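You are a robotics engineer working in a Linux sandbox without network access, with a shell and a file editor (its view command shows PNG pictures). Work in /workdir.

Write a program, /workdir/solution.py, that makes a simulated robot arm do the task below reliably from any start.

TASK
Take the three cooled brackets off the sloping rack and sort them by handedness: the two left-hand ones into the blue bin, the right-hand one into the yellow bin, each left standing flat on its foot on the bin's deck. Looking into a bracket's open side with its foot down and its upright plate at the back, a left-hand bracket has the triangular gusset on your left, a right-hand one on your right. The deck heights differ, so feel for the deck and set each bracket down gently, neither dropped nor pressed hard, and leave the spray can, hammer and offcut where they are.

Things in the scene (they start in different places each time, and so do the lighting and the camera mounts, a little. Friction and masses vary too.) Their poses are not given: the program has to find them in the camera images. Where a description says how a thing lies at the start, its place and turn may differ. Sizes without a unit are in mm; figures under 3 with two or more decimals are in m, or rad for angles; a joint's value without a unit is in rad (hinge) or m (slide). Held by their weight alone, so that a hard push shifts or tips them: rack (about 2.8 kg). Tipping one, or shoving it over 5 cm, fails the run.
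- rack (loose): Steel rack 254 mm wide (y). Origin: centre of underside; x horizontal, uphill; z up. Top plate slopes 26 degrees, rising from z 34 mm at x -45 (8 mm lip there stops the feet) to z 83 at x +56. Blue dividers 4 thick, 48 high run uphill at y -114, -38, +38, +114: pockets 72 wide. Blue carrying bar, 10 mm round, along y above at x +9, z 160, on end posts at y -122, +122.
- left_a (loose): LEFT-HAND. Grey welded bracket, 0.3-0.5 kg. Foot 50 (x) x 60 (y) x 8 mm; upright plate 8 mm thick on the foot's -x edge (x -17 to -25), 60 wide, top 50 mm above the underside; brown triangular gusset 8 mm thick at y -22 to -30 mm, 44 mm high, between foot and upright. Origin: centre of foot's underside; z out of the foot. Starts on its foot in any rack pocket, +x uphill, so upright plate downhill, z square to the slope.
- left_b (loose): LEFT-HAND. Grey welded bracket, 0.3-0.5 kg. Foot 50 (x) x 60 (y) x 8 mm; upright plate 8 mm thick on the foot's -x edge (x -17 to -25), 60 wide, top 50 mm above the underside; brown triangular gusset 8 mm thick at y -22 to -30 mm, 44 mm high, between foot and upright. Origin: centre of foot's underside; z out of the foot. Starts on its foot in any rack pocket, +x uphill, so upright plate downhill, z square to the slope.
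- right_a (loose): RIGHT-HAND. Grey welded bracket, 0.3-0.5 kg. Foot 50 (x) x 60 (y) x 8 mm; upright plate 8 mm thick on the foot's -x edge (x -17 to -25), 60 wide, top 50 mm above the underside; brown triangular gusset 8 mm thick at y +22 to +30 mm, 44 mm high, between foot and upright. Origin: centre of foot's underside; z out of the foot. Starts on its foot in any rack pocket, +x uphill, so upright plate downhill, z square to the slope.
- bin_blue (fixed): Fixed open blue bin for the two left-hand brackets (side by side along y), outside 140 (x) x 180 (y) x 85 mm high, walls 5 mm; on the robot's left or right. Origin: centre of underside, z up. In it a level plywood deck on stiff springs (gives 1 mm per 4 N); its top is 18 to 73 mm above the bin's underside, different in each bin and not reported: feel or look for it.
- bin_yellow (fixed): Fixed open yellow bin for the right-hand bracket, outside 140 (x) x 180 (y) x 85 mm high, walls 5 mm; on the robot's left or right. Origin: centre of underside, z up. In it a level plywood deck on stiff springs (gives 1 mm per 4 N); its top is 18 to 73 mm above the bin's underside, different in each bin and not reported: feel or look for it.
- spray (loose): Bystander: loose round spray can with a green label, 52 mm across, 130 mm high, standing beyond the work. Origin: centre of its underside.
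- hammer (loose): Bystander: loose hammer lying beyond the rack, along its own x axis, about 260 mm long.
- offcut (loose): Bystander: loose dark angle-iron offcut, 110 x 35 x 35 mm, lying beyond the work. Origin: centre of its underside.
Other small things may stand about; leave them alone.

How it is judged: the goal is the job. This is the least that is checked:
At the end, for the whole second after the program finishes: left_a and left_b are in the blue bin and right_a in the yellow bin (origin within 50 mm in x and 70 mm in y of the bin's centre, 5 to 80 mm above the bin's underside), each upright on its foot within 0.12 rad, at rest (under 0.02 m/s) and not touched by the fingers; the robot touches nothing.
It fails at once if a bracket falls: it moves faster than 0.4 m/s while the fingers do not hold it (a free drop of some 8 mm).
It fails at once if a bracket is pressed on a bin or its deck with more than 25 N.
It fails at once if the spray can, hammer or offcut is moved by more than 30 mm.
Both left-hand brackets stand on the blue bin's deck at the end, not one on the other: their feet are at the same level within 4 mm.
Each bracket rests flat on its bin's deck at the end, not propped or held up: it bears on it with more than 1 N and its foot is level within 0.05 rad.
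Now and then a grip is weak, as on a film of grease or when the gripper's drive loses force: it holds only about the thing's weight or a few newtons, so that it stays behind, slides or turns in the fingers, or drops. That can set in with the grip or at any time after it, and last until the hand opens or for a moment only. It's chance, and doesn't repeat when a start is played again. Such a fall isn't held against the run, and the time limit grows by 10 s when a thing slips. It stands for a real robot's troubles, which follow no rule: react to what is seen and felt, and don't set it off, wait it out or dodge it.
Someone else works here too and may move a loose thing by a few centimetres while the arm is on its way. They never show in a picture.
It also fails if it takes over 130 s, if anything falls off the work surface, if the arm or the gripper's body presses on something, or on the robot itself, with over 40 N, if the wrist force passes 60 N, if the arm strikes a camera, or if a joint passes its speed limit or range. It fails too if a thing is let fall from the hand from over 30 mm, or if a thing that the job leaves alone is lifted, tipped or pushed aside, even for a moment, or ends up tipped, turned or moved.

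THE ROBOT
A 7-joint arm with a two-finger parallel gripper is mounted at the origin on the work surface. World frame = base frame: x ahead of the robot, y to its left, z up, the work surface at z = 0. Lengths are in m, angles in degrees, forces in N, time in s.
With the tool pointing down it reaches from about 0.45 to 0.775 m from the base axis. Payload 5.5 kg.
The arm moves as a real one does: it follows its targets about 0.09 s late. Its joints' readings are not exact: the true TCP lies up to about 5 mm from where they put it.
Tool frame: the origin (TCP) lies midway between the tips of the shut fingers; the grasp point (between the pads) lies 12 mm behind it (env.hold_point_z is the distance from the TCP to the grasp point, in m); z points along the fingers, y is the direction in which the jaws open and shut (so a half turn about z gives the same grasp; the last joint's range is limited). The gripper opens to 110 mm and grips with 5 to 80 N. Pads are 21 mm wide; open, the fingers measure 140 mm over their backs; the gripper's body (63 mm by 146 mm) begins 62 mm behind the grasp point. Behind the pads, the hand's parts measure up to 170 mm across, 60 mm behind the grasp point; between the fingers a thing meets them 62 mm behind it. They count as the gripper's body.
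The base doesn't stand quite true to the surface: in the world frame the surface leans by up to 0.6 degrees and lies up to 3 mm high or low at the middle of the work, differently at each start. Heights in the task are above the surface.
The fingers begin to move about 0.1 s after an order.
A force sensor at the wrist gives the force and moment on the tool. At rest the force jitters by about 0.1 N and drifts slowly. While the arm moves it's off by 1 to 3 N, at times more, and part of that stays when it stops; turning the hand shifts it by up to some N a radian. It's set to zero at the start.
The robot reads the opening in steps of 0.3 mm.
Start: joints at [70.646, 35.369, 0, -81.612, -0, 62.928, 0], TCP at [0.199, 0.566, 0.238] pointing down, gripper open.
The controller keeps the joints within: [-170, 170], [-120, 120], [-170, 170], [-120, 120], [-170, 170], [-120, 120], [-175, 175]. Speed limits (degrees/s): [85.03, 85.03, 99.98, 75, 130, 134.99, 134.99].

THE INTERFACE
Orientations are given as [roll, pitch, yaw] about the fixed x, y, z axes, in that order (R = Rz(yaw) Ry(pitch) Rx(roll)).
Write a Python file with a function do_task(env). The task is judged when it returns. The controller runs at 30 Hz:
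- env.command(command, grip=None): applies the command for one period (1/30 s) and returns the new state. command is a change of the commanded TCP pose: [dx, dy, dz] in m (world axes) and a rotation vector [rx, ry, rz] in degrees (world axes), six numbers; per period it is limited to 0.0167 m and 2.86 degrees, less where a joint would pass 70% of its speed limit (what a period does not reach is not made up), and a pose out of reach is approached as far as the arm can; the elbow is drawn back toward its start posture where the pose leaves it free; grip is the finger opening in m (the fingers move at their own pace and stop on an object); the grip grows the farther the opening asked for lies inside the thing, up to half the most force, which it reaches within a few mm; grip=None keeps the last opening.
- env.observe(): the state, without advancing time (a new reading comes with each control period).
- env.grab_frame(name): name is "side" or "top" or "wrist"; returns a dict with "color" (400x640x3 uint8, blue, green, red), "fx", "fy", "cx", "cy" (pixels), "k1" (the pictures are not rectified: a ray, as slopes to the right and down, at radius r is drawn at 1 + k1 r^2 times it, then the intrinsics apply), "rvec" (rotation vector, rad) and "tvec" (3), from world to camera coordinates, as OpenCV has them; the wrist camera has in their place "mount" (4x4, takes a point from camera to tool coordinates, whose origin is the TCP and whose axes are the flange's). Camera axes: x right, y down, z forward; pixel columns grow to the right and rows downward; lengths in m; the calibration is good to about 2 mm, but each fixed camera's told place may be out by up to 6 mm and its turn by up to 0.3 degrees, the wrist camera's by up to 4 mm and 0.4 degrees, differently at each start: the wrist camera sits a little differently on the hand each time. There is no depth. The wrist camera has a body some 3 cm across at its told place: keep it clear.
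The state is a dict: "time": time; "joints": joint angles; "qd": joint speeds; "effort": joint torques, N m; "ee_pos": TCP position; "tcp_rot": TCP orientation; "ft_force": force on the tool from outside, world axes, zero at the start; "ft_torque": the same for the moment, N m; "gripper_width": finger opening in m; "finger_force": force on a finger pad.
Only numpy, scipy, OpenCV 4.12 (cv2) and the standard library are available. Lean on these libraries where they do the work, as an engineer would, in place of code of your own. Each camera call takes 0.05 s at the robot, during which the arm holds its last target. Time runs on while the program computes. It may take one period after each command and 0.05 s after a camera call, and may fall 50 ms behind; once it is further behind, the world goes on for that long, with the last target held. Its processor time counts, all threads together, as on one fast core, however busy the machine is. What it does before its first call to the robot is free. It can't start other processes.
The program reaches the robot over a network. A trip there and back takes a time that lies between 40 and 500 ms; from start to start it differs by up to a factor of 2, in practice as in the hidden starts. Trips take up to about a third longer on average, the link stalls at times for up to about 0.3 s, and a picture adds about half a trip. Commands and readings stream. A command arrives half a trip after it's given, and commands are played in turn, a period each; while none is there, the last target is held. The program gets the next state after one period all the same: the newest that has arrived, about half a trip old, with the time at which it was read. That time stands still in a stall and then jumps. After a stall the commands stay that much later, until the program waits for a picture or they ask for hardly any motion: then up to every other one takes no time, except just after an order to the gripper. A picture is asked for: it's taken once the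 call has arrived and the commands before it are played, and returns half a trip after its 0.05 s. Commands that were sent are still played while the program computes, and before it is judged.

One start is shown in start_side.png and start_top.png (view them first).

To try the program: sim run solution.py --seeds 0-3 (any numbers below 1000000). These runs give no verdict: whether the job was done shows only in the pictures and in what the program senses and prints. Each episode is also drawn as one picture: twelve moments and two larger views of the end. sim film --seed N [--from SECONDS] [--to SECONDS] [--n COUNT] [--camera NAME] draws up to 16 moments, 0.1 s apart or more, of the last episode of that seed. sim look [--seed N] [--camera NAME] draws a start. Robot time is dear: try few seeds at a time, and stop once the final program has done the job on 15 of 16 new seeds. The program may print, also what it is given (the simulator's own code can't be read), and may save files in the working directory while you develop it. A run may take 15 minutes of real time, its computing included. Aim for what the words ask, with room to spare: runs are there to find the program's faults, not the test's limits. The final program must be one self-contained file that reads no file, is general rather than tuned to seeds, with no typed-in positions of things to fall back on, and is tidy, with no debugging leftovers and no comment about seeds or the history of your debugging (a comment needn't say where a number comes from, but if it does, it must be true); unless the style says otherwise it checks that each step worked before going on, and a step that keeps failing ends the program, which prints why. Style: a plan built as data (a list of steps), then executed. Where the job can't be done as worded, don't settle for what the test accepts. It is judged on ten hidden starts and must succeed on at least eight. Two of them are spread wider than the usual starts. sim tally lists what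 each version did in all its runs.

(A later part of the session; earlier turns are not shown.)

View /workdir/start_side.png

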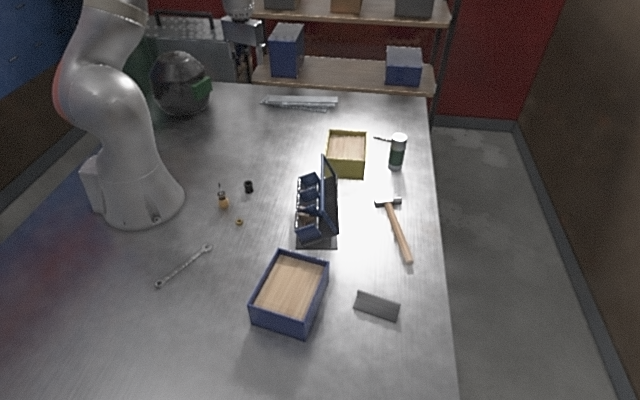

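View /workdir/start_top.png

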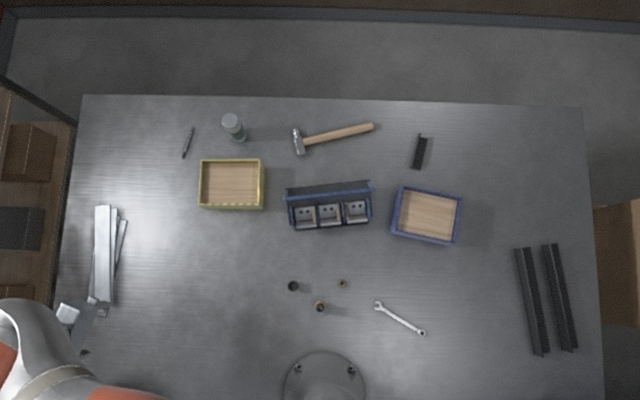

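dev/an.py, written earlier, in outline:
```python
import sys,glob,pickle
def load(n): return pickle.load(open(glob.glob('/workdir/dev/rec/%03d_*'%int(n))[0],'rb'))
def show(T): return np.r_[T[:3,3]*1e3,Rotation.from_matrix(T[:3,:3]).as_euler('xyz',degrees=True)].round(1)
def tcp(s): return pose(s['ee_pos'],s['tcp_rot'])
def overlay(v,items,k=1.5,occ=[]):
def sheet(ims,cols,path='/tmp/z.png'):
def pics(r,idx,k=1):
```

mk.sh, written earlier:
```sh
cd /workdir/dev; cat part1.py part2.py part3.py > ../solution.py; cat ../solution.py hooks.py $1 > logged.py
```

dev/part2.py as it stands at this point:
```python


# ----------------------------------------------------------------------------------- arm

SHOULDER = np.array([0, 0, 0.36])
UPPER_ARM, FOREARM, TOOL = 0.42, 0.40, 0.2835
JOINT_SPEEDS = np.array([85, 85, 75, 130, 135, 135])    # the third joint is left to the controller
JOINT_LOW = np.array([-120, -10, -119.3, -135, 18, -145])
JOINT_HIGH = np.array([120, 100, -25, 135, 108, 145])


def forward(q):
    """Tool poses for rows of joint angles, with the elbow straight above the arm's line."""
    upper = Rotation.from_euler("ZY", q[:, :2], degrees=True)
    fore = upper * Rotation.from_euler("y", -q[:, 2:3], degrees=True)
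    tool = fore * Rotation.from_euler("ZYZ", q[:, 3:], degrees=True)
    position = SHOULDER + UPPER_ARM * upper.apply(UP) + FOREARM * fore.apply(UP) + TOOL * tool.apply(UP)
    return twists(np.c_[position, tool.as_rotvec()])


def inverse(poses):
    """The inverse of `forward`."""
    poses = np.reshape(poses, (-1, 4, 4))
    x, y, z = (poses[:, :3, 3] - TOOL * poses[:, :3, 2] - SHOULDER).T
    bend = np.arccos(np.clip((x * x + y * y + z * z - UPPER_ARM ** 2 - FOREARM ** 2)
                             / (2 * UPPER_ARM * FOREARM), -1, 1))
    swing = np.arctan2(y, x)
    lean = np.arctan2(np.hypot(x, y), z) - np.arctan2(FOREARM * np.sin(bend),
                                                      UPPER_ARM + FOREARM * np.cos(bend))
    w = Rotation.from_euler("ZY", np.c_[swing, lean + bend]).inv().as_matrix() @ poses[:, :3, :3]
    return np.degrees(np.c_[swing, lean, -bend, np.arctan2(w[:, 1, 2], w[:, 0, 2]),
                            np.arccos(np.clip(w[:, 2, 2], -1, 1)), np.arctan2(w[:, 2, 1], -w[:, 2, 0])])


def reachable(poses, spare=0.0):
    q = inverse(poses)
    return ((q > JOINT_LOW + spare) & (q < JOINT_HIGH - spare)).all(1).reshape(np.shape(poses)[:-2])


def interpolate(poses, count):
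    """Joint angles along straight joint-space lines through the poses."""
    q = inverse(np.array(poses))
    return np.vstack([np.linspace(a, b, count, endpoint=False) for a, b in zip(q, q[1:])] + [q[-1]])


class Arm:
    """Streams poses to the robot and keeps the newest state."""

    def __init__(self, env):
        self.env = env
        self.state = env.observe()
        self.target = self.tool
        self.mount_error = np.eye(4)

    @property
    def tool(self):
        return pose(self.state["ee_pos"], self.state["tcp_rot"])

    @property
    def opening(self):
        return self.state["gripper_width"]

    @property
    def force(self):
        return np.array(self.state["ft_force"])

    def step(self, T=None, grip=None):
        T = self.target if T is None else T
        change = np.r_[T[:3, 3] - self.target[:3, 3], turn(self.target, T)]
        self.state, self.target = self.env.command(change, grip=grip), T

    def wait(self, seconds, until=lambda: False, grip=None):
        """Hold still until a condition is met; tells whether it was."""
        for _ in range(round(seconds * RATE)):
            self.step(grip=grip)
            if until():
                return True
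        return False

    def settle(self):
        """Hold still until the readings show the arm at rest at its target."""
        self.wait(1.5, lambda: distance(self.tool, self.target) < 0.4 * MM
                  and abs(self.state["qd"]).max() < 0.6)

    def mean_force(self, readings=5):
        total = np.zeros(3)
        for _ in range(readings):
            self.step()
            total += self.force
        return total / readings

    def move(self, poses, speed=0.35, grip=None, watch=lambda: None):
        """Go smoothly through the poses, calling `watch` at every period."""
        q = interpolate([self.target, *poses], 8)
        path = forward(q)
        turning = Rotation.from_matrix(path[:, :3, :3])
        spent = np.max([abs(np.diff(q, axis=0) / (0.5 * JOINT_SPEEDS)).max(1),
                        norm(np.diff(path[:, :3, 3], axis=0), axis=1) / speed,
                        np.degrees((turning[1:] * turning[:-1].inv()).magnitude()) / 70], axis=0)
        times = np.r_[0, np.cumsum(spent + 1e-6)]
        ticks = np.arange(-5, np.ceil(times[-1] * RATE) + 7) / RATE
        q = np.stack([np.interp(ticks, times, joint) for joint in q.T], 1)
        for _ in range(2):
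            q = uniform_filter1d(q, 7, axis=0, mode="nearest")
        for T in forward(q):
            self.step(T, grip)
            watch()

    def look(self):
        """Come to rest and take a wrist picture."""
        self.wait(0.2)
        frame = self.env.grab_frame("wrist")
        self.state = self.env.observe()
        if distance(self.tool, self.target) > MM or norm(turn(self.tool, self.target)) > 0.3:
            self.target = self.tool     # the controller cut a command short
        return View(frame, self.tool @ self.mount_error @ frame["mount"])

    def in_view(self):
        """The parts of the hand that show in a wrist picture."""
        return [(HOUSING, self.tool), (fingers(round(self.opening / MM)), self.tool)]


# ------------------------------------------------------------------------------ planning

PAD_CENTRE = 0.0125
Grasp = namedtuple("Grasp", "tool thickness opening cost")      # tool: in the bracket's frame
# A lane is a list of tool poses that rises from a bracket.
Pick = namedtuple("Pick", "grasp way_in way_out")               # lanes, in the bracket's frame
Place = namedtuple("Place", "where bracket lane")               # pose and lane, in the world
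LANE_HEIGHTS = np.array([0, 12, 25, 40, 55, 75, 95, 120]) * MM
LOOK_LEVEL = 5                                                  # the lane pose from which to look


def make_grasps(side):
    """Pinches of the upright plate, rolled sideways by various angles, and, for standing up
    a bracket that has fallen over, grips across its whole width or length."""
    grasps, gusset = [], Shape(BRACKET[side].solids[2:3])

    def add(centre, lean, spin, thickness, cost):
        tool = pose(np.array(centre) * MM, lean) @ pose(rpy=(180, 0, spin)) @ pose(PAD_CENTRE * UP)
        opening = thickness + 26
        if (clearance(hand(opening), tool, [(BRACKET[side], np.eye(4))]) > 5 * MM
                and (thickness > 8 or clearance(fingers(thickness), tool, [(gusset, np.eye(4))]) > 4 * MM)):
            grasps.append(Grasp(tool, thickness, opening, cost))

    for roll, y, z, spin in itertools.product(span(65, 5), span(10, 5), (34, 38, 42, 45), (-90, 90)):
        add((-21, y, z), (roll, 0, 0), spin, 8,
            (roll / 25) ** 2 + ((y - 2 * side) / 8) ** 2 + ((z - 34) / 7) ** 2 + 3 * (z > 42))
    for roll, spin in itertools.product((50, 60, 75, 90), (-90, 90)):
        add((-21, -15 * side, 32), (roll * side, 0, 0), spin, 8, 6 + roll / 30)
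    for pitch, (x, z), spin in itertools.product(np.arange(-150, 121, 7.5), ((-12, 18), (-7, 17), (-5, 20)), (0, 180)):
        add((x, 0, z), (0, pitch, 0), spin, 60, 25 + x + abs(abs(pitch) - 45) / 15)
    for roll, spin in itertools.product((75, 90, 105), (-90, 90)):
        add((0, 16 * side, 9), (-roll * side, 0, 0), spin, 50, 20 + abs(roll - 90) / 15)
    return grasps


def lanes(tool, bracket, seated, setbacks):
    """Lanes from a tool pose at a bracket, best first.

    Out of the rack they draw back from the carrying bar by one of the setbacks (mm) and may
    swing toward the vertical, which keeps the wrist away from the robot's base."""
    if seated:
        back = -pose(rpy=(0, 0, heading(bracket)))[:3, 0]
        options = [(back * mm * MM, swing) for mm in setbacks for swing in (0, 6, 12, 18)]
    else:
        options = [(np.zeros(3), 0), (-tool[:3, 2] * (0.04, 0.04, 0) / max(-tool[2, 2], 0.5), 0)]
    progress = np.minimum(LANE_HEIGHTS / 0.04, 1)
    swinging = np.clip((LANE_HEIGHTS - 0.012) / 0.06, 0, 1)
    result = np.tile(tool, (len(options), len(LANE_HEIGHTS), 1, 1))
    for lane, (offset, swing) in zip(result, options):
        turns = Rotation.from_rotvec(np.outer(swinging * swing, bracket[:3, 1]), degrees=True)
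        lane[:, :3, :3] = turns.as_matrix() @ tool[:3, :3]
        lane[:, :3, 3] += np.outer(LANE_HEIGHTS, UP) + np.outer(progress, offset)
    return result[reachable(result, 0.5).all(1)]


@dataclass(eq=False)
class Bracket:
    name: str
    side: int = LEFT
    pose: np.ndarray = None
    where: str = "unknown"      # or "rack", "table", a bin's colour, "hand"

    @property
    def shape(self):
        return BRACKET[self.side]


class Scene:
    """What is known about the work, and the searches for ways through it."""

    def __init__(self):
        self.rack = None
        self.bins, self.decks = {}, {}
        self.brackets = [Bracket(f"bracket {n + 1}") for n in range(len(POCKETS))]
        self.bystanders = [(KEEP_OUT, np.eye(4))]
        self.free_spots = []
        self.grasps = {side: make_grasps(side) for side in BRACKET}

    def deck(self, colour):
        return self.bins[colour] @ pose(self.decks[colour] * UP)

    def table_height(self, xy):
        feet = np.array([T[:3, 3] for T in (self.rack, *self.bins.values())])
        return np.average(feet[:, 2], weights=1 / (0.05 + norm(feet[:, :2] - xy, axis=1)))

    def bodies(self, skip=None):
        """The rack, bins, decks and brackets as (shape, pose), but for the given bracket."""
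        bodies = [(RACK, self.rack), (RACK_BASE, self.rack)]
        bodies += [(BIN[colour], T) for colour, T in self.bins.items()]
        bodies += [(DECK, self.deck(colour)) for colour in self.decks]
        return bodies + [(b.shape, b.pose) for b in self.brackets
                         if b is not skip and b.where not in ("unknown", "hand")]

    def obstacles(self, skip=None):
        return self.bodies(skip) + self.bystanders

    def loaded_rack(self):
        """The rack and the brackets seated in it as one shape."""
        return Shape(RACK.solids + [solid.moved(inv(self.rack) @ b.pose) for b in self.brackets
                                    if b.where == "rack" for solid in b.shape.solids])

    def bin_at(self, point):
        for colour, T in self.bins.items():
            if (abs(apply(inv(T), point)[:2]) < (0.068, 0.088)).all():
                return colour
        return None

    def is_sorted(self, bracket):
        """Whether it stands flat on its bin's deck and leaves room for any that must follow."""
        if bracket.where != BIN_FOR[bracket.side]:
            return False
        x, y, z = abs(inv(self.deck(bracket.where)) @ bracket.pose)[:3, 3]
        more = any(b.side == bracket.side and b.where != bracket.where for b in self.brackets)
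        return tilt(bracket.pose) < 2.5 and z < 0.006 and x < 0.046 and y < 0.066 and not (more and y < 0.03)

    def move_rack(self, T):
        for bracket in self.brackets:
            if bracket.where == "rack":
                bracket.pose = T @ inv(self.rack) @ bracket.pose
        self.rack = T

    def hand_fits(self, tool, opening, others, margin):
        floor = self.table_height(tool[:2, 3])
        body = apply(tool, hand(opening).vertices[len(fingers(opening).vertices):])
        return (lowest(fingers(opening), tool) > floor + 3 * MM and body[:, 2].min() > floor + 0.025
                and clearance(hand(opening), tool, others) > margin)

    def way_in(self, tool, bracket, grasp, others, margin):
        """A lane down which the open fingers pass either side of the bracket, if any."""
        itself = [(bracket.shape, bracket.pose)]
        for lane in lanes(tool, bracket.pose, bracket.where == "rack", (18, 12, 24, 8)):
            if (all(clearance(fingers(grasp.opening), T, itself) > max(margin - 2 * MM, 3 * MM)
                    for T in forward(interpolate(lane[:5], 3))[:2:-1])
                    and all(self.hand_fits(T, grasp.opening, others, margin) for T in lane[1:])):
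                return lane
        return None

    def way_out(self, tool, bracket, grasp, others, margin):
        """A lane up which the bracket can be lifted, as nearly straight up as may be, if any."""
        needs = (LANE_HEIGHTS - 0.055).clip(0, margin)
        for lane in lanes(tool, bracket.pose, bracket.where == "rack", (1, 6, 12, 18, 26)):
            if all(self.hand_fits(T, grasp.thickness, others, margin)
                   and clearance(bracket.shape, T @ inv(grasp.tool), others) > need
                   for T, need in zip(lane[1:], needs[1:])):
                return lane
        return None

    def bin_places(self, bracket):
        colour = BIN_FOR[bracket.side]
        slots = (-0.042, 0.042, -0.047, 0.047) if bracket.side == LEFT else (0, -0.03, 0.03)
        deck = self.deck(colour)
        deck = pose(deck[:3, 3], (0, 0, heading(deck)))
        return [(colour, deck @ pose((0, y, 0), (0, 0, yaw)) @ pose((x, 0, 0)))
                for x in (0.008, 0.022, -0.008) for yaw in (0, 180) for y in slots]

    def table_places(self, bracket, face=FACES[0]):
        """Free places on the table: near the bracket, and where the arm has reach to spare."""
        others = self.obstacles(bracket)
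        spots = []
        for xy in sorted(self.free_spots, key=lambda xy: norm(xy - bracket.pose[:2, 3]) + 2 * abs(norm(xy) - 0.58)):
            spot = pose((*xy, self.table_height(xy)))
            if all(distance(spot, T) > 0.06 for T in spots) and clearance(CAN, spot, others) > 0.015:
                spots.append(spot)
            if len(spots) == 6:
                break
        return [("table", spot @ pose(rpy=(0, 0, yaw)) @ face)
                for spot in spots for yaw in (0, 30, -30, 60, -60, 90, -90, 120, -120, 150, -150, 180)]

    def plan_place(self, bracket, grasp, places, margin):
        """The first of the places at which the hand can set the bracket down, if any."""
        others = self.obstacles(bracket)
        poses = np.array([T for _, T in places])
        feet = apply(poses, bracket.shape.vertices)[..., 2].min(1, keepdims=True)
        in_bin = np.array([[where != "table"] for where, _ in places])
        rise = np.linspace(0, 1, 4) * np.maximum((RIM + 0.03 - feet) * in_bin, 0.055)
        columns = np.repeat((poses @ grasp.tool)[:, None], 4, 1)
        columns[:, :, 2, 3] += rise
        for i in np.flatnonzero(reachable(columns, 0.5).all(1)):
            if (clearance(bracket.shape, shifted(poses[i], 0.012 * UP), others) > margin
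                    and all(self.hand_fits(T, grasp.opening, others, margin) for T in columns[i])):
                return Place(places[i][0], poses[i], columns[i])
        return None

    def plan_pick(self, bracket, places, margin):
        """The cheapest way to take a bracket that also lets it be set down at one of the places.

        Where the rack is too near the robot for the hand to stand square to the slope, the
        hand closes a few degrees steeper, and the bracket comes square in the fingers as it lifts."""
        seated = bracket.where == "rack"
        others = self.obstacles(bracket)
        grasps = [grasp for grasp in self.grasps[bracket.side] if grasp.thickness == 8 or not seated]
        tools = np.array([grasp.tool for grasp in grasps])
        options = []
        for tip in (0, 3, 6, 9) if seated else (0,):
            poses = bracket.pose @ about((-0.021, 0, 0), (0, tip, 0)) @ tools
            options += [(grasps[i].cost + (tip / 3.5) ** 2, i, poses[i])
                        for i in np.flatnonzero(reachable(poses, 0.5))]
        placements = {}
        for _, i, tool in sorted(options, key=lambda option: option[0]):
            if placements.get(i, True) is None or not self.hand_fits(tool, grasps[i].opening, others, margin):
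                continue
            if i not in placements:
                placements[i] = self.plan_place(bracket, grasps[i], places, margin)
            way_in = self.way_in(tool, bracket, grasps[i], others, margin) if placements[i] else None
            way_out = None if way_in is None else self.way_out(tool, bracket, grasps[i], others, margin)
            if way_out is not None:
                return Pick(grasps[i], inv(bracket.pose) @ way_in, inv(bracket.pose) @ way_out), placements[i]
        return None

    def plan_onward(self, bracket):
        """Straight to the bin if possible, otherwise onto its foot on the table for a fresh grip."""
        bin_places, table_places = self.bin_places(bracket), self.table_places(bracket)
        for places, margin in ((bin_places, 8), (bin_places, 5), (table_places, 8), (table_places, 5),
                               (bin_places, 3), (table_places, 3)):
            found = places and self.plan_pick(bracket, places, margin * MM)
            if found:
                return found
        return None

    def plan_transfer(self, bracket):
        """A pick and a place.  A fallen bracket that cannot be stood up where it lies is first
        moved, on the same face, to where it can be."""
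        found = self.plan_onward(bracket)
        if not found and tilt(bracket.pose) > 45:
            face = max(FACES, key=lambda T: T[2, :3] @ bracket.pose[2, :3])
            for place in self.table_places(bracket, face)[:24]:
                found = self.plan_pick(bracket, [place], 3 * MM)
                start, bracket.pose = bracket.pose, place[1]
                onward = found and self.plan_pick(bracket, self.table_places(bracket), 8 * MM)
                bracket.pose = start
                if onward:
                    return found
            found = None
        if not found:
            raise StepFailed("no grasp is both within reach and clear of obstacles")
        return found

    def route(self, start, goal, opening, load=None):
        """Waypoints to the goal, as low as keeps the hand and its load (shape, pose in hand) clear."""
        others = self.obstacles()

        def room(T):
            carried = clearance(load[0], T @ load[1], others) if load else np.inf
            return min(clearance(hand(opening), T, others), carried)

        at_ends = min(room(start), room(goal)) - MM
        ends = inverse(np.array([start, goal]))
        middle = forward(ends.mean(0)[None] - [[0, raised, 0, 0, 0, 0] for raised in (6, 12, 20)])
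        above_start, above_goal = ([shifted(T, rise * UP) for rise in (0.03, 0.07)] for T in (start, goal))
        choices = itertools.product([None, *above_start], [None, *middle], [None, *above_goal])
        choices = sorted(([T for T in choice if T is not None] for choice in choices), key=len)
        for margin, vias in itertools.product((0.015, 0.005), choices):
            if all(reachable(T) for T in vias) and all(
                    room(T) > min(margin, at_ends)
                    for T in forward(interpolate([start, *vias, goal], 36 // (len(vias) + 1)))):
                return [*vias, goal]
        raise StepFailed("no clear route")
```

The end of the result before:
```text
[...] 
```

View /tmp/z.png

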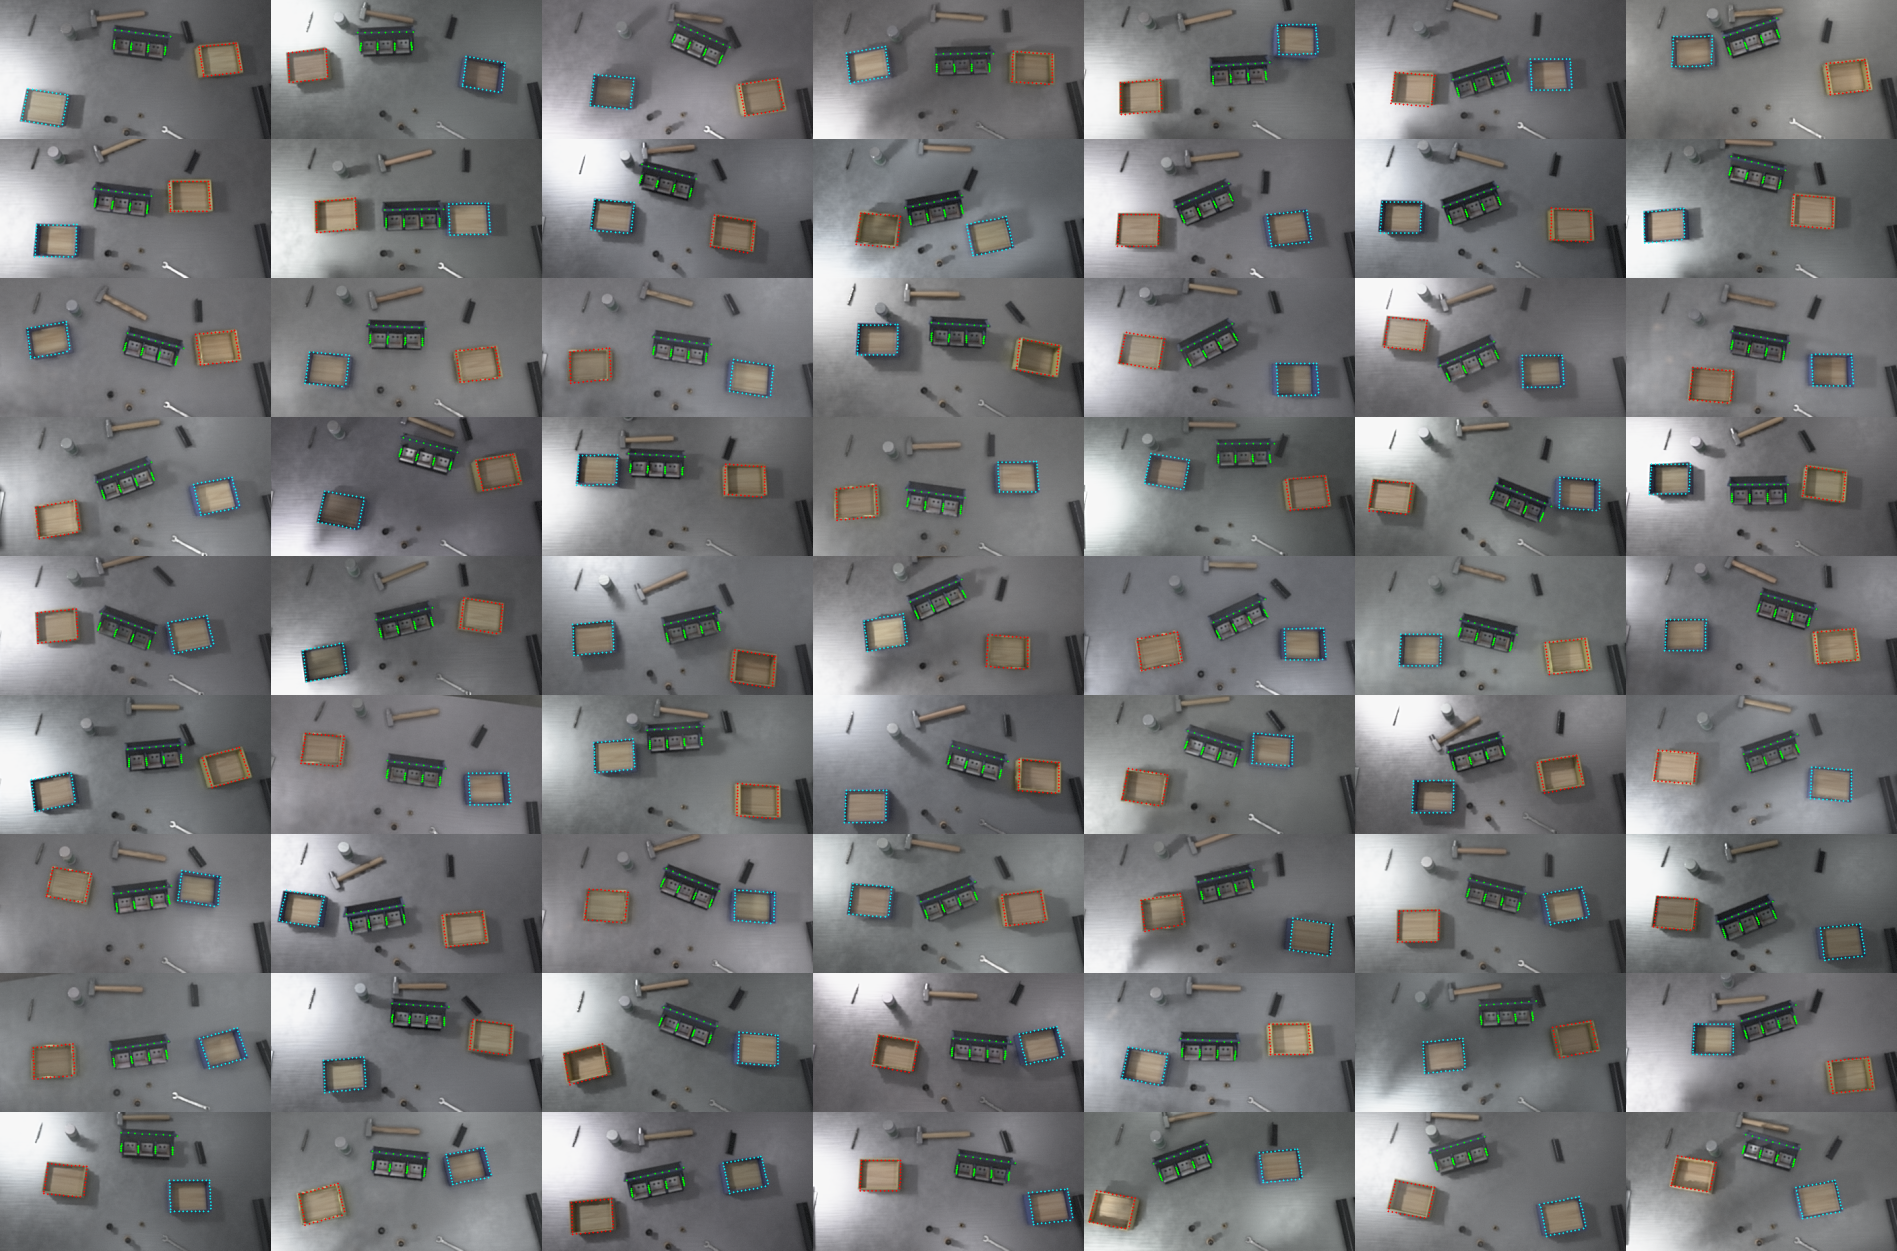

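```bash
cd /workdir/dev; cat > b7.py <<'E'
from an import *
import os,time
if not os.path.exists('layouts.pkl'):
    f0=load(0)['frames'][0][1]
    L=[find_bins_and_rack(View(dict(f0,color=cv2.imread(p.strip())))) for p in open('looks.txt')]
    L+=[find_bins_and_rack(View(pickle.load(open(p,'rb')))) for p in glob.glob('top_*.pkl')]
    pickle.dump(L,open('layouts.pkl','wb')); sys.exit()
L=pickle.load(open('layouts.pkl','rb')); k=int(sys.argv[1]); rng=np.random.default_rng(k); sc=Scene(); bad=0; tab=0
class A:
    opening=.03
    def move(s,p,**k): s.target=p[-1]
    def look(s): pass
j=Job.__new__(Job); j.scene=sc; j.arm=A()
for n,(bins,rack) in enumerate(L):
    if n%2!=k%2: continue
    w=1.0 if k<2 else 1.25
    def wide(T,c): T=T.copy(); T[:2,3]=c+(T[:2,3]-c)*w; return T
    sc.rack=wide(rack,(.56,0)); sc.bins={c:wide(T,(.48,.34*np.sign(T[1,3]))) for c,T in bins.items()}; sc.decks={c:rng.uniform(.018,.073) for c in bins}
    if clearance(RACK,sc.rack,[(BIN[c],T) for c,T in sc.bins.items()])<.003: continue
    sc.free_spots=[p for p in FLOOR_PLAN[::8,::8,:2].reshape(-1,2) if .42<norm(p)<.7 and abs(p[1])<.58 and p[0]<.62]
    for b,p,s in zip(sc.brackets,POCKETS,rng.permutation([-1,-1,1])): b.pose=sc.rack@p@pose((0,rng.uniform(-.003,.003),0)); b.side=int(s); b.where='rack'
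    j.arm.target=pose((.199,.566,.238),(180,0,-109.35)); t=time.process_time(); st=''
    try:
        for c in sorted(bins,key=lambda c:-bins[c][1,3]): j.look_into_bin(c)
        j.look_from(sc.rack@pose((-0.06,0.025,0.23),(180,0,180)))
        for i in (0,2,1):
            b=sc.brackets[i]
            for rep in range(3):
                st='plan%d'%i; pk,pl=sc.plan_transfer(b); st='in'; sc.route(j.arm.target,b.pose@pk.way_in[-1],34); P=b.pose@pk.way_out[-1]; b.where='hand'; st='carry'
                sc.route(P,pl.lane[-1],8,(b.shape,inv(pk.grasp.tool))); b.pose,b.where=pl.bracket,pl.where; j.arm.target=shifted(pl.lane[0],UP*max(.055,pl.lane[-1][2,3]-pl.lane[0][2,3]))
                if not reachable(j.arm.target): print('retreat unreachable',inverse(j.arm.target).round(1))
                if b.where!='table': break
                tab+=1
            st='look'; j.look_into_bin(b.where)
    except StepFailed as e: bad+=1; print(k,n,st,e,show(sc.rack),{c:(show(T)[:2],round(sc.decks[c],3)) for c,T in sc.bins.items()})
    if time.process_time()-t>8: print('slow',n,time.process_time()-t)
print(k,'bad',bad,'table',tab)
E
export OMP_NUM_THREADS=1 OPENBLAS_NUM_THREADS=1; python3 b7.py; for k in 0 1 2 3; do python3 b7.py $k & done; wait
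```

```text
1 bad 0 table 0
2 bad 0 table 0
3 45 plan2 no grasp is both within reach and clear of obstacles [440.  60.   0.   0.   0.  20.] {'blue': (array([ 315., -365.]), 0.035), 'yellow': (array([475., 360.]), 0.052)}
3 bad 1 table 0
0 bad 0 table 0
```

```bash
cd /workdir/dev; sed -i 's/for tip in (0, 3, 6, 9) if/for tip in (0, 3, 6, 9, 12) if/' part2.py; cat > drops.py <<'E'
SETS={1315:[('lift',22,.02,6),('carry',38,.02,6),('lower',10,.02,6)], 3507:[('carry',25,.02,6),('carry',70,.02,6),('carry',10,.0086,6)], 1195:[('carry',45,.02,6),('set_down',12,.02,6),('lift',12,.02,6)]}
_cmd=Spy.command; ST=dict(k=0,left=0,done=set())
def command(s,c,grip=None):
    key=int(REC['frames'][0][1]['tvec'][0]*1e6)%10000; todo=SETS.get(key,[])
    nb=sum(1 for m in REC['marks'] if m[1]=='finish'); t,name,a=REC['marks'][-1]
    nb=CUR[0]
    if ST['left']>0:
        ST['left']-=1; grip=ST['w'] if ST['left'] else 0.0
    elif nb not in ST['done'] and nb<len(todo) and name==todo[nb][0] and len(REC['states'])-a>=todo[nb][1]:
        ST['done'].add(nb); ST['w']=todo[nb][2]; ST['left']=todo[nb][3]; grip=ST['w']; print('   INJECT',todo[nb])
    return _cmd(s,c,grip)
Spy.command=command
CUR=[0]; _g=Job.grip
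def g(self,b): CUR[0]=(0,2,1).index(self.scene.brackets.index(b)); return _g(self,b)
Job.grip=g
E
sh mk.sh drops.py; cd ..; sim run dev/logged.py --seeds 20-21; sim run dev/logged.py --seeds 23
```

```text
seed 20: ran (34.88 s, 2.78 s of it while the program computed)
  peaks (forces smoothed over 0.04 s; joint_speed as a share of its limit): {'wrist_N': 9.0, 'joint_speed': 0.5}
  printed:
    rack [644.0, -60.0, 0.0, 0.0, 0.0, -8.0] bins {'blue': [416.0, 308.0, 0.0, 0.0, 0.0, 10.0], 'yellow': [440.0, -428.0, 0.0, 0.0, 0.0, -5.0]} can [[776.0, 180.0]] spots 124
       5.4 s  blue bin: deck 41 mm high
       8.6 s  yellow bin: deck 31 mm high
      10.9 s  bracket 1 is left-hand
      10.9 s  bracket 2 is left-hand
      10.9 s  bracket 3 is right-hand
       grasp roll 15 tip 0 [-21.   0.  34.] blue
       INJECT ('carry', 25, 0.02, 6)
      18.7 s  carry bracket 1 failed: it slipped out of the fingers
      22.6 s  found bracket 1 (table), tilted 90 degrees
       grasp roll 0 tip 0 [-7.  0. 17.] table
      32.2 s  carry bracket 1 failed: nowhere to set it down
      33.4 s  carry bracket 1 failed: nowhere to set it down
      33.4 s  giving up: this step keeps failing
    /workdir/dev/rec/017_3507.pkl
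seed 21: ran (56.24 s, 13.57 s of it while the program computed)
  peaks (forces smoothed over 0.04 s; joint_speed as a share of its limit): {'wrist_N': 4.6, 'joint_speed': 0.5}
  printed:
    rack [664.0, -44.0, 0.0, 0.0, 0.0, -8.0] bins {'blue': [372.0, 372.0, 0.0, 0.0, 0.0, -10.0], 'yellow': [568.0, -400.0, 0.0, 0.0, 0.0, 5.0]} can [[700.0, 244.0]] spots 146
       6.2 s  blue bin: deck 60 mm high
       9.8 s  yellow bin: deck 49 mm high
      12.1 s  bracket 1 is left-hand
      12.1 s  bracket 2 is left-hand
      12.1 s  bracket 3 is right-hand
       grasp roll 15 tip 0 [-21.   0.  34.] blue
       INJECT ('lift', 22, 0.02, 6)
      18.7 s  carry bracket 1 failed: it slipped out of the fingers
      22.8 s  found bracket 1 (table), tilted 90 degrees
      26.3 s  approach bracket 1 failed: it is not where it was
      35.0 s  find bracket 1 failed: cannot find it
      44.4 s  find bracket 1 failed: cannot find it
      53.5 s  find bracket 1 failed: cannot find it
      53.5 s  giving up: this step keeps failing
    /workdir/dev/rec/018_1315.pkl
seed 20 drawn, picture: /workdir/pics/film_35_20.png
seed 21 drawn, picture: /workdir/pics/film_35_21.png
2 run
seed 23: ran (106.77 s, 3.67 s of it while the program computed)
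  peaks (forces smoothed over 0.04 s; joint_speed as a share of its limit): {'wrist_N': 16.58, 'joint_speed': 0.49}
  printed:
    rack [636.0, -24.0, 0.0, 0.0, 0.0, -28.0] bins {'blue': [480.0, -360.0, 0.0, 0.0, 0.0, -5.0], 'yellow': [604.0, 276.0, 0.0, 0.0, 0.0, -5.0]} can [[720.0, 280.0]] spots 150
       5.1 s  yellow bin: deck 30 mm high
       8.0 s  blue bin: deck 61 mm high
      10.1 s  bracket 1 is left-hand
      10.1 s  bracket 2 is right-hand
      10.1 s  bracket 3 is left-hand
       grasp roll -5 tip 0 [-21.   0.  34.] blue
       INJECT ('carry', 45, 0.02, 6)
      18.9 s  carry bracket 1 failed: it slipped out of the fingers
      21.6 s  found bracket 1 (blue), tilted 0 degrees
       grasp roll -0 tip 0 [-21.   0.  34.] blue
      33.0 s  bracket 1 set down with 10 N, +3.3 mm from the expected height
      37.4 s  bracket 1 stands in the blue bin
       grasp roll -0 tip 0 [-21.   0.  34.] blue
       INJECT ('set_down', 12, 0.02, 6)
      49.3 s  bracket 3 set down with 11 N, +7.7 mm from the expected height
      53.6 s  bracket 3 stands in the blue bin
       grasp roll -5 tip 0 [-21.   0.  34.] yellow
       INJECT ('lift', 12, 0.02, 6)
      59.0 s  lift bracket 2 failed: it slipped out of the fingers
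      65.9 s  found bracket 2 (table), tilted 90 degrees
       grasp roll -0 tip 0 [-5.  0. 20.] table
      84.2 s  bracket 2 set down with 19 N, -0.7 mm from the expected height
       grasp roll -0 tip 0 [-21.   0.  34.] yellow
     100.8 s  bracket 2 set down with 11 N, +1.1 mm from the expected height
     105.3 s  bracket 2 stands in the yellow bin
     105.3 s  all three brackets are sorted
    /workdir/dev/rec/019_1195.pkl
seed 23 drawn, picture: /workdir/pics/film_36_23.png
1 run
```

```bash
cd /workdir/dev; python3 - <<'E'
from an import *
out=[]
for n,idx in((17,range(8,12)),(18,range(8,13)),(19,None)):
    r=load(n)
    if idx is None: idx=[i for i,f in enumerate(r['frames']) if i>=18][:6]; forces(r)
    for i in idx:
        fs=[f for f in r['fits'] if f[0]==i and f[2] in'LR']
        r2=dict(r,fits=[max(fs,key=lambda f:f[5])] if fs else [])
        out+=pics(r2,[i])
        for f in sorted(fs,key=lambda f:-f[5])[:3]: print(n,i,f[6],round(f[5],2),show(f[4]),show(inv(f[3])@f[4]))
sheet(out,3)
E
```

View /tmp/z.png

```text
17 8 find 0.19 [ 625.9 -120.9   56.9    2.4  -16.9  -14.3] [16.2  3.   3.6 -1.2  9.2 -7.7]
17 8 find 0.17 [ 612.9 -120.5   46.5   -0.   -26.3   -6.3] [-0.   1.9 -0.  -0.  -0.   0.1]
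17 9 find 0.67 [ 534.3   93.3   24.8 -158.   -89.8  144.2] [ 0.   1.4  1.8  1.2 -0.2  0.1]
17 9 find 0.63 [ 534.1   94.2   24.9  104.   -89.7 -115.4] [  0.1  -3.7  -1.5 -11.3  -0.1  -0.3]
17 9 find 0.59 [534.7  92.5  25.   -7.5 -89.4  -8. ] [ 0.2  1.3  3.7 14.5  0.6  0.2]
17 10 approach 0.69 [ 535.1   93.    21.7   92.1  -89.3 -105.7] [-3.1 -0.1 -0.8  0.2  0.2 -0.7]
17 11 carry 0.55 [552.  106.7  80.6 -40.  -89.7 -50.1] [ 1.1  0.1 -0.3 -0.1  0.2  0.2]
18 8 find 0.22 [ 622.  -115.9   47.2   -0.2  -25.6   -8.2] [-0.3  2.2  0.1  0.   0.   0.1]
18 8 find 0.2 [ 636.4 -119.5   54.     2.8  -16.8  -16.7] [15.9  0.6 -0.2 -0.8  8.6 -8.1]
18 9 find 0.9 [832.4  50.6  27.2 -78.2 -89.6  76.7] [-0.1 -0.6  0.1 13.5 -0.   0.4]
18 9 find 0.76 [829.9  66.6  27.  -16.4 -89.9  20.5] [-0.2  1.  -0.5  4.   0.1  0. ]
18 9 find 0.67 [ 807.6   55.    32.5   90.3    0.1 -126.4] [ 6.5  0.2 -0.9  0.3 -6.4 -0.1]
18 10 approach 0.17 [ 825.8   44.7   22.9 -123.9  -89.7  122.8] [-4.3 -6.   6.4  0.3 -0.2 -0.1]
18 11 find 0.36 [772.6 120.4  32.2 -89.8  -0.1 -60.6] [-3.1 -0.1 -0.7  0.2  0.6 -0.1]
18 11 find 0.35 [789.8 -29.7  32.2  90.4   0.5  56.7] [ 4.3  0.   1.   0.4 -3.3 -0.5]
18 11 find 0.35 [ 801.6  137.7   25.2 -179.8   45.5  -76.6] [ 3.2  0.4 -2.3  1.4 -0.5  1.2]
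18 12 find 0.39 [ 755.7   49.3   25.8  179.7   43.5 -174.1] [-0.7  2.7  0.7 -4.5  1.3 -4.3]
18 12 find 0.38 [ 755.6   52.5   25.8  179.9   44.1 -173.2] [ 0.1 -1.4 -0.1  5.7  0.6  5.9]
18 12 find 0.38 [ 804.1  118.3   27.1   89.3  -88.5 -168.2] [-0.1 -3.7 -3.2 -3.9 -0.1 -1.5]
   0.0 calibrate    Fmax   0.2 Fend [-0.1  0.   0. ] w 30.1 ff 0.0 q4min -81.6 |q3| 0 q6min 63 |q7| 0
   2.6 inspect_bin  Fmax   4.1 Fend [ 0.6 -2.   0.5] w 30.1 ff 0.0 q4min -81.6 |q3| 15 q6min 62 |q7| 22
   5.1 inspect_bin  Fmax   9.7 Fend [ 2.3  2.7 -1.1] w 30.1 ff 0.0 q4min -95.2 |q3| 13 q6min 55 |q7| 30
   8.0 inspect_rack Fmax   4.7 Fend [0.1 1.2 0.3] w 30.1 ff 0.0 q4min -96.0 |q3| 10 q6min 55 |q7| 32
  10.1 approach     Fmax   2.3 Fend [-0.1 -0.6 -0.9] w 34.1 ff 0.0 q4min -114.4 |q3| 10 q6min 20 |q7| 28
  12.7 grip         Fmax   9.5 Fend [-2.9  1.3  4. ] w 7.9 ff 40.0 q4min -114.5 |q3| 18 q6min 10 |q7| 17
  14.8 lift         Fmax   5.2 Fend [-0.2  0.1 -3.8] w 7.9 ff 40.0 q4min -111.4 |q3| 19 q6min 10 |q7| 37
  16.3 carry        Fmax   5.9 Fend [-1.2 -1.  -0.4] w 1.7 ff 0.0 q4min -106.9 |q3| 6 q6min 31 |q7| 114
  18.9 find         Fmax   2.5 Fend [-0.8 -0.8 -0.2] w 0.3 ff 0.0 q4min -86.0 |q3| 17 q6min 50 |q7| 115
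  21.6 approach     Fmax   2.6 Fend [-0.3 -0.1 -1.8] w 34.1 ff 0.0 q4min -83.2 |q3| 15 q6min 55 |q7| 114
  25.0 grip         Fmax   1.5 Fend [-0.1  0.2  0.2] w 7.9 ff 40.0 q4min -84.7 |q3| 9 q6min 47 |q7| 117
  27.0 lift         Fmax   5.7 Fend [ 0.2 -0.1 -3.6] w 7.9 ff 40.0 q4min -84.7 |q3| 5 q6min 47 |q7| 119
  28.4 carry        Fmax   6.9 Fend [-0.6  0.3 -5.7] w 7.9 ff 40.0 q4min -83.3 |q3| 3 q6min 53 |q7| 122
  29.7 lower        Fmax   5.4 Fend [-0.3  0.3 -4.7] w 7.9 ff 40.0 q4min -84.3 |q3| 2 q6min 48 |q7| 123
  31.2 set_down     Fmax   7.5 Fend [-2.5  2.   5.3] w 7.9 ff 40.0 q4min -84.3 |q3| 1 q6min 47 |q7| 123
  33.4 release      Fmax   5.8 Fend [-0.3 -0.1  0.2] w 34.1 ff 0.0 q4min -84.3 |q3| 1 q6min 47 |q7| 124
  34.9 verify       Fmax   3.2 Fend [-0.3 -0.9  0.3] w 34.1 ff 0.0 q4min -95.8 |q3| 16 q6min 52 |q7| 124
  37.4 approach     Fmax   4.3 Fend [-0.3  0.7 -2.4] w 34.1 ff 0.0 q4min -100.1 |q3| 14 q6min 26 |q7| 31
  39.8 grip         Fmax   5.0 Fend [-1.6  0.4  1.7] w 7.9 ff 40.0 q4min -100.3 |q3| 16 q6min 18 |q7| 22
  41.9 lift         Fmax   5.2 Fend [ 0.2 -0.8 -3.4] w 7.9 ff 40.0 q4min -97.6 |q3| 17 q6min 18 |q7| 36
  43.3 carry        Fmax   6.1 Fend [-0.9 -1.3 -4.6] w 7.9 ff 40.0 q4min -93.3 |q3| 8 q6min 36 |q7| 115
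  46.3 lower        Fmax   4.7 Fend [-0.2  0.1 -4.2] w 7.9 ff 40.0 q4min -92.5 |q3| 3 q6min 45 |q7| 117
  47.9 set_down     Fmax   8.2 Fend [-1.1  1.3  6.5] w 7.9 ff 40.0 q4min -92.5 |q3| 2 q6min 44 |q7| 117
  49.7 release      Fmax   6.3 Fend [0.3 0.  0.3] w 34.1 ff 0.0 q4min -92.5 |q3| 2 q6min 44 |q7| 118
  51.2 verify       Fmax   1.8 Fend [-0.2 -0.8  0.1] w 34.1 ff 0.0 q4min -95.8 |q3| 16 q6min 49 |q7| 118
  53.6 approach     Fmax   4.5 Fend [ 0.1  0.1 -1.4] w 34.1 ff 0.0 q4min -106.2 |q3| 15 q6min 26 |q7| 31
  55.8 grip         Fmax   2.6 Fend [-1.   0.2  0.8] w 7.9 ff 40.0 q4min -106.3 |q3| 19 q6min 17 |q7| 20
  58.0 lift         Fmax  10.6 Fend [-0.1 -0.8  0.6] w 2.6 ff 0.0 q4min -103.6 |q3| 20 q6min 17 |q7| 32
  59.0 find         Fmax   4.0 Fend [-0.9 -0.6 -0.8] w 0.3 ff 0.0 q4min -102.8 |q3| 16 q6min 30 |q7| 36
  65.9 approach     Fmax   3.6 Fend [-0.4  0.5 -2.1] w 86.1 ff 0.0 q4min -115.5 |q3| 10 q6min 36 |q7| 36
  69.6 grip         Fmax   1.9 Fend [-0.1  0.5  0.1] w 59.2 ff 40.0 q4min -115.1 |q3| 13 q6min 32 |q7| 30
  71.6 lift         Fmax   5.2 Fend [ 0.2  0.5 -2.7] w 59.2 ff 40.0 q4min -115.3 |q3| 13 q6min 32 |q7| 39
  73.0 carry        Fmax   5.8 Fend [-1.3 -1.  -4.8] w 59.2 ff 40.0 q4min -115.4 |q3| 30 q6min 35 |q7| 125
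  77.0 lower        Fmax   4.6 Fend [-1.  -0.8 -3.6] w 59.2 ff 40.0 q4min -77.7 |q3| 27 q6min 62 |q7| 129
  78.6 set_down     Fmax  17.1 Fend [-3.7 -0.8 12.4] w 59.2 ff 39.9 q4min -75.5 |q3| 24 q6min 62 |q7| 133
  84.6 release      Fmax  11.4 Fend [-1.1 -1.   0.1] w 86.1 ff 0.0 q4min -76.8 |q3| 20 q6min 62 |q7| 133
  86.1 approach     Fmax   3.2 Fend [ 0.4 -0.1 -2.3] w 34.1 ff 0.0 q4min -90.7 |q3| 20 q6min 46 |q7| 131
  89.2 grip         Fmax   2.7 Fend [ 0.1 -0.5 -0.3] w 7.9 ff 40.0 q4min -90.8 |q3| 11 q6min 38 |q7| 14
  91.3 lift         Fmax   5.8 Fend [-0.3 -0.7 -2.6] w 7.9 ff 40.0 q4min -90.8 |q3| 5 q6min 38 |q7| 11
  92.7 carry        Fmax   5.3 Fend [-1.3 -1.2 -3.5] w 7.9 ff 40.0 q4min -90.2 |q3| 18 q6min 49 |q7| 109
  95.4 lower        Fmax   4.7 Fend [-1.3 -1.1 -3.9] w 7.9 ff 40.0 q4min -73.6 |q3| 16 q6min 52 |q7| 113
  97.3 set_down     Fmax   9.0 Fend [-4.1 -1.9  6. ] w 7.9 ff 40.0 q4min -73.6 |q3| 8 q6min 50 |q7| 118
 101.2 release      Fmax   7.2 Fend [-0.6 -0.8  1.3] w 34.1 ff 0.0 q4min -73.6 |q3| 2 q6min 50 |q7| 119
 102.9 verify       Fmax   2.7 Fend [-0.5 -1.4 -0.2] w 34.1 ff 0.0 q4min -77.6 |q3| 15 q6min 57 |q7| 119
19 18 approach 0.88 [617.5  -4.3  49.3  -0.3 -26.2 -29.6] [-0.1  0.  -0.1 -0.  -0.2  0. ]
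19 19 find 0.36 [590.4 -74.5  54.3  -2.1 -26.7 -28.3] [12.9  2.   0.  -1.6 -0.4  1.1]
19 19 find 0.25 [629.3  -4.9  58.3  -3.9 -15.1 -21.6] [14.3  5.7  3.8 -0.4 11.   7.7]
19 19 find 0.2 [579.9 -69.1  48.6  -0.  -26.4 -29.4] [-0.3  1.6  0.1 -0.1 -0.   0. ]
19 20 find 0.57 [543.2  18.6  27.8 -96.1 -89.1  49.7] [-0.4 -1.5  2.1 -1.5 -0.1  0.9]
19 20 find 0.56 [ 542.9   18.4   27.7 -104.7  -89.5   57.4] [-0.4  5.5 -2.9 12.7 -0.2  0.5]
19 20 find 0.38 [ 524.1   37.9   27.1 -178.6   45.1  134.9] [-1.7 -1.4  1.3  1.5 -0.1  0.1]
19 21 find 0.74 [543.6  17.9  28.1 138.7 -89.5 174.1] [-0.1  5.9 -3.8 12.8 -0.3 -0.4]
19 21 find 0.74 [544.1  18.2  28.2 144.4 -89.4 169.2] [ 0.  -1.2  1.2 -1.3 -0.5 -0.4]
19 21 find 0.53 [527.8  36.4  27.4 179.7  45.4 134. ] [-0.4  0.2 -0.3  0.5 -0.4  0.7]
19 22 approach 0.86 [545.2  16.9  27.4  25.6 -89.4 -72.9] [-0.7  0.5 -1.8 -0.1  0.9  0.1]
19 23 carry 0.83 [456.  356.6  56.5  -0.1  -0.9 120.2] [ 0.5 -0.3 -0.  -0.1 -0.9  0.2]
```

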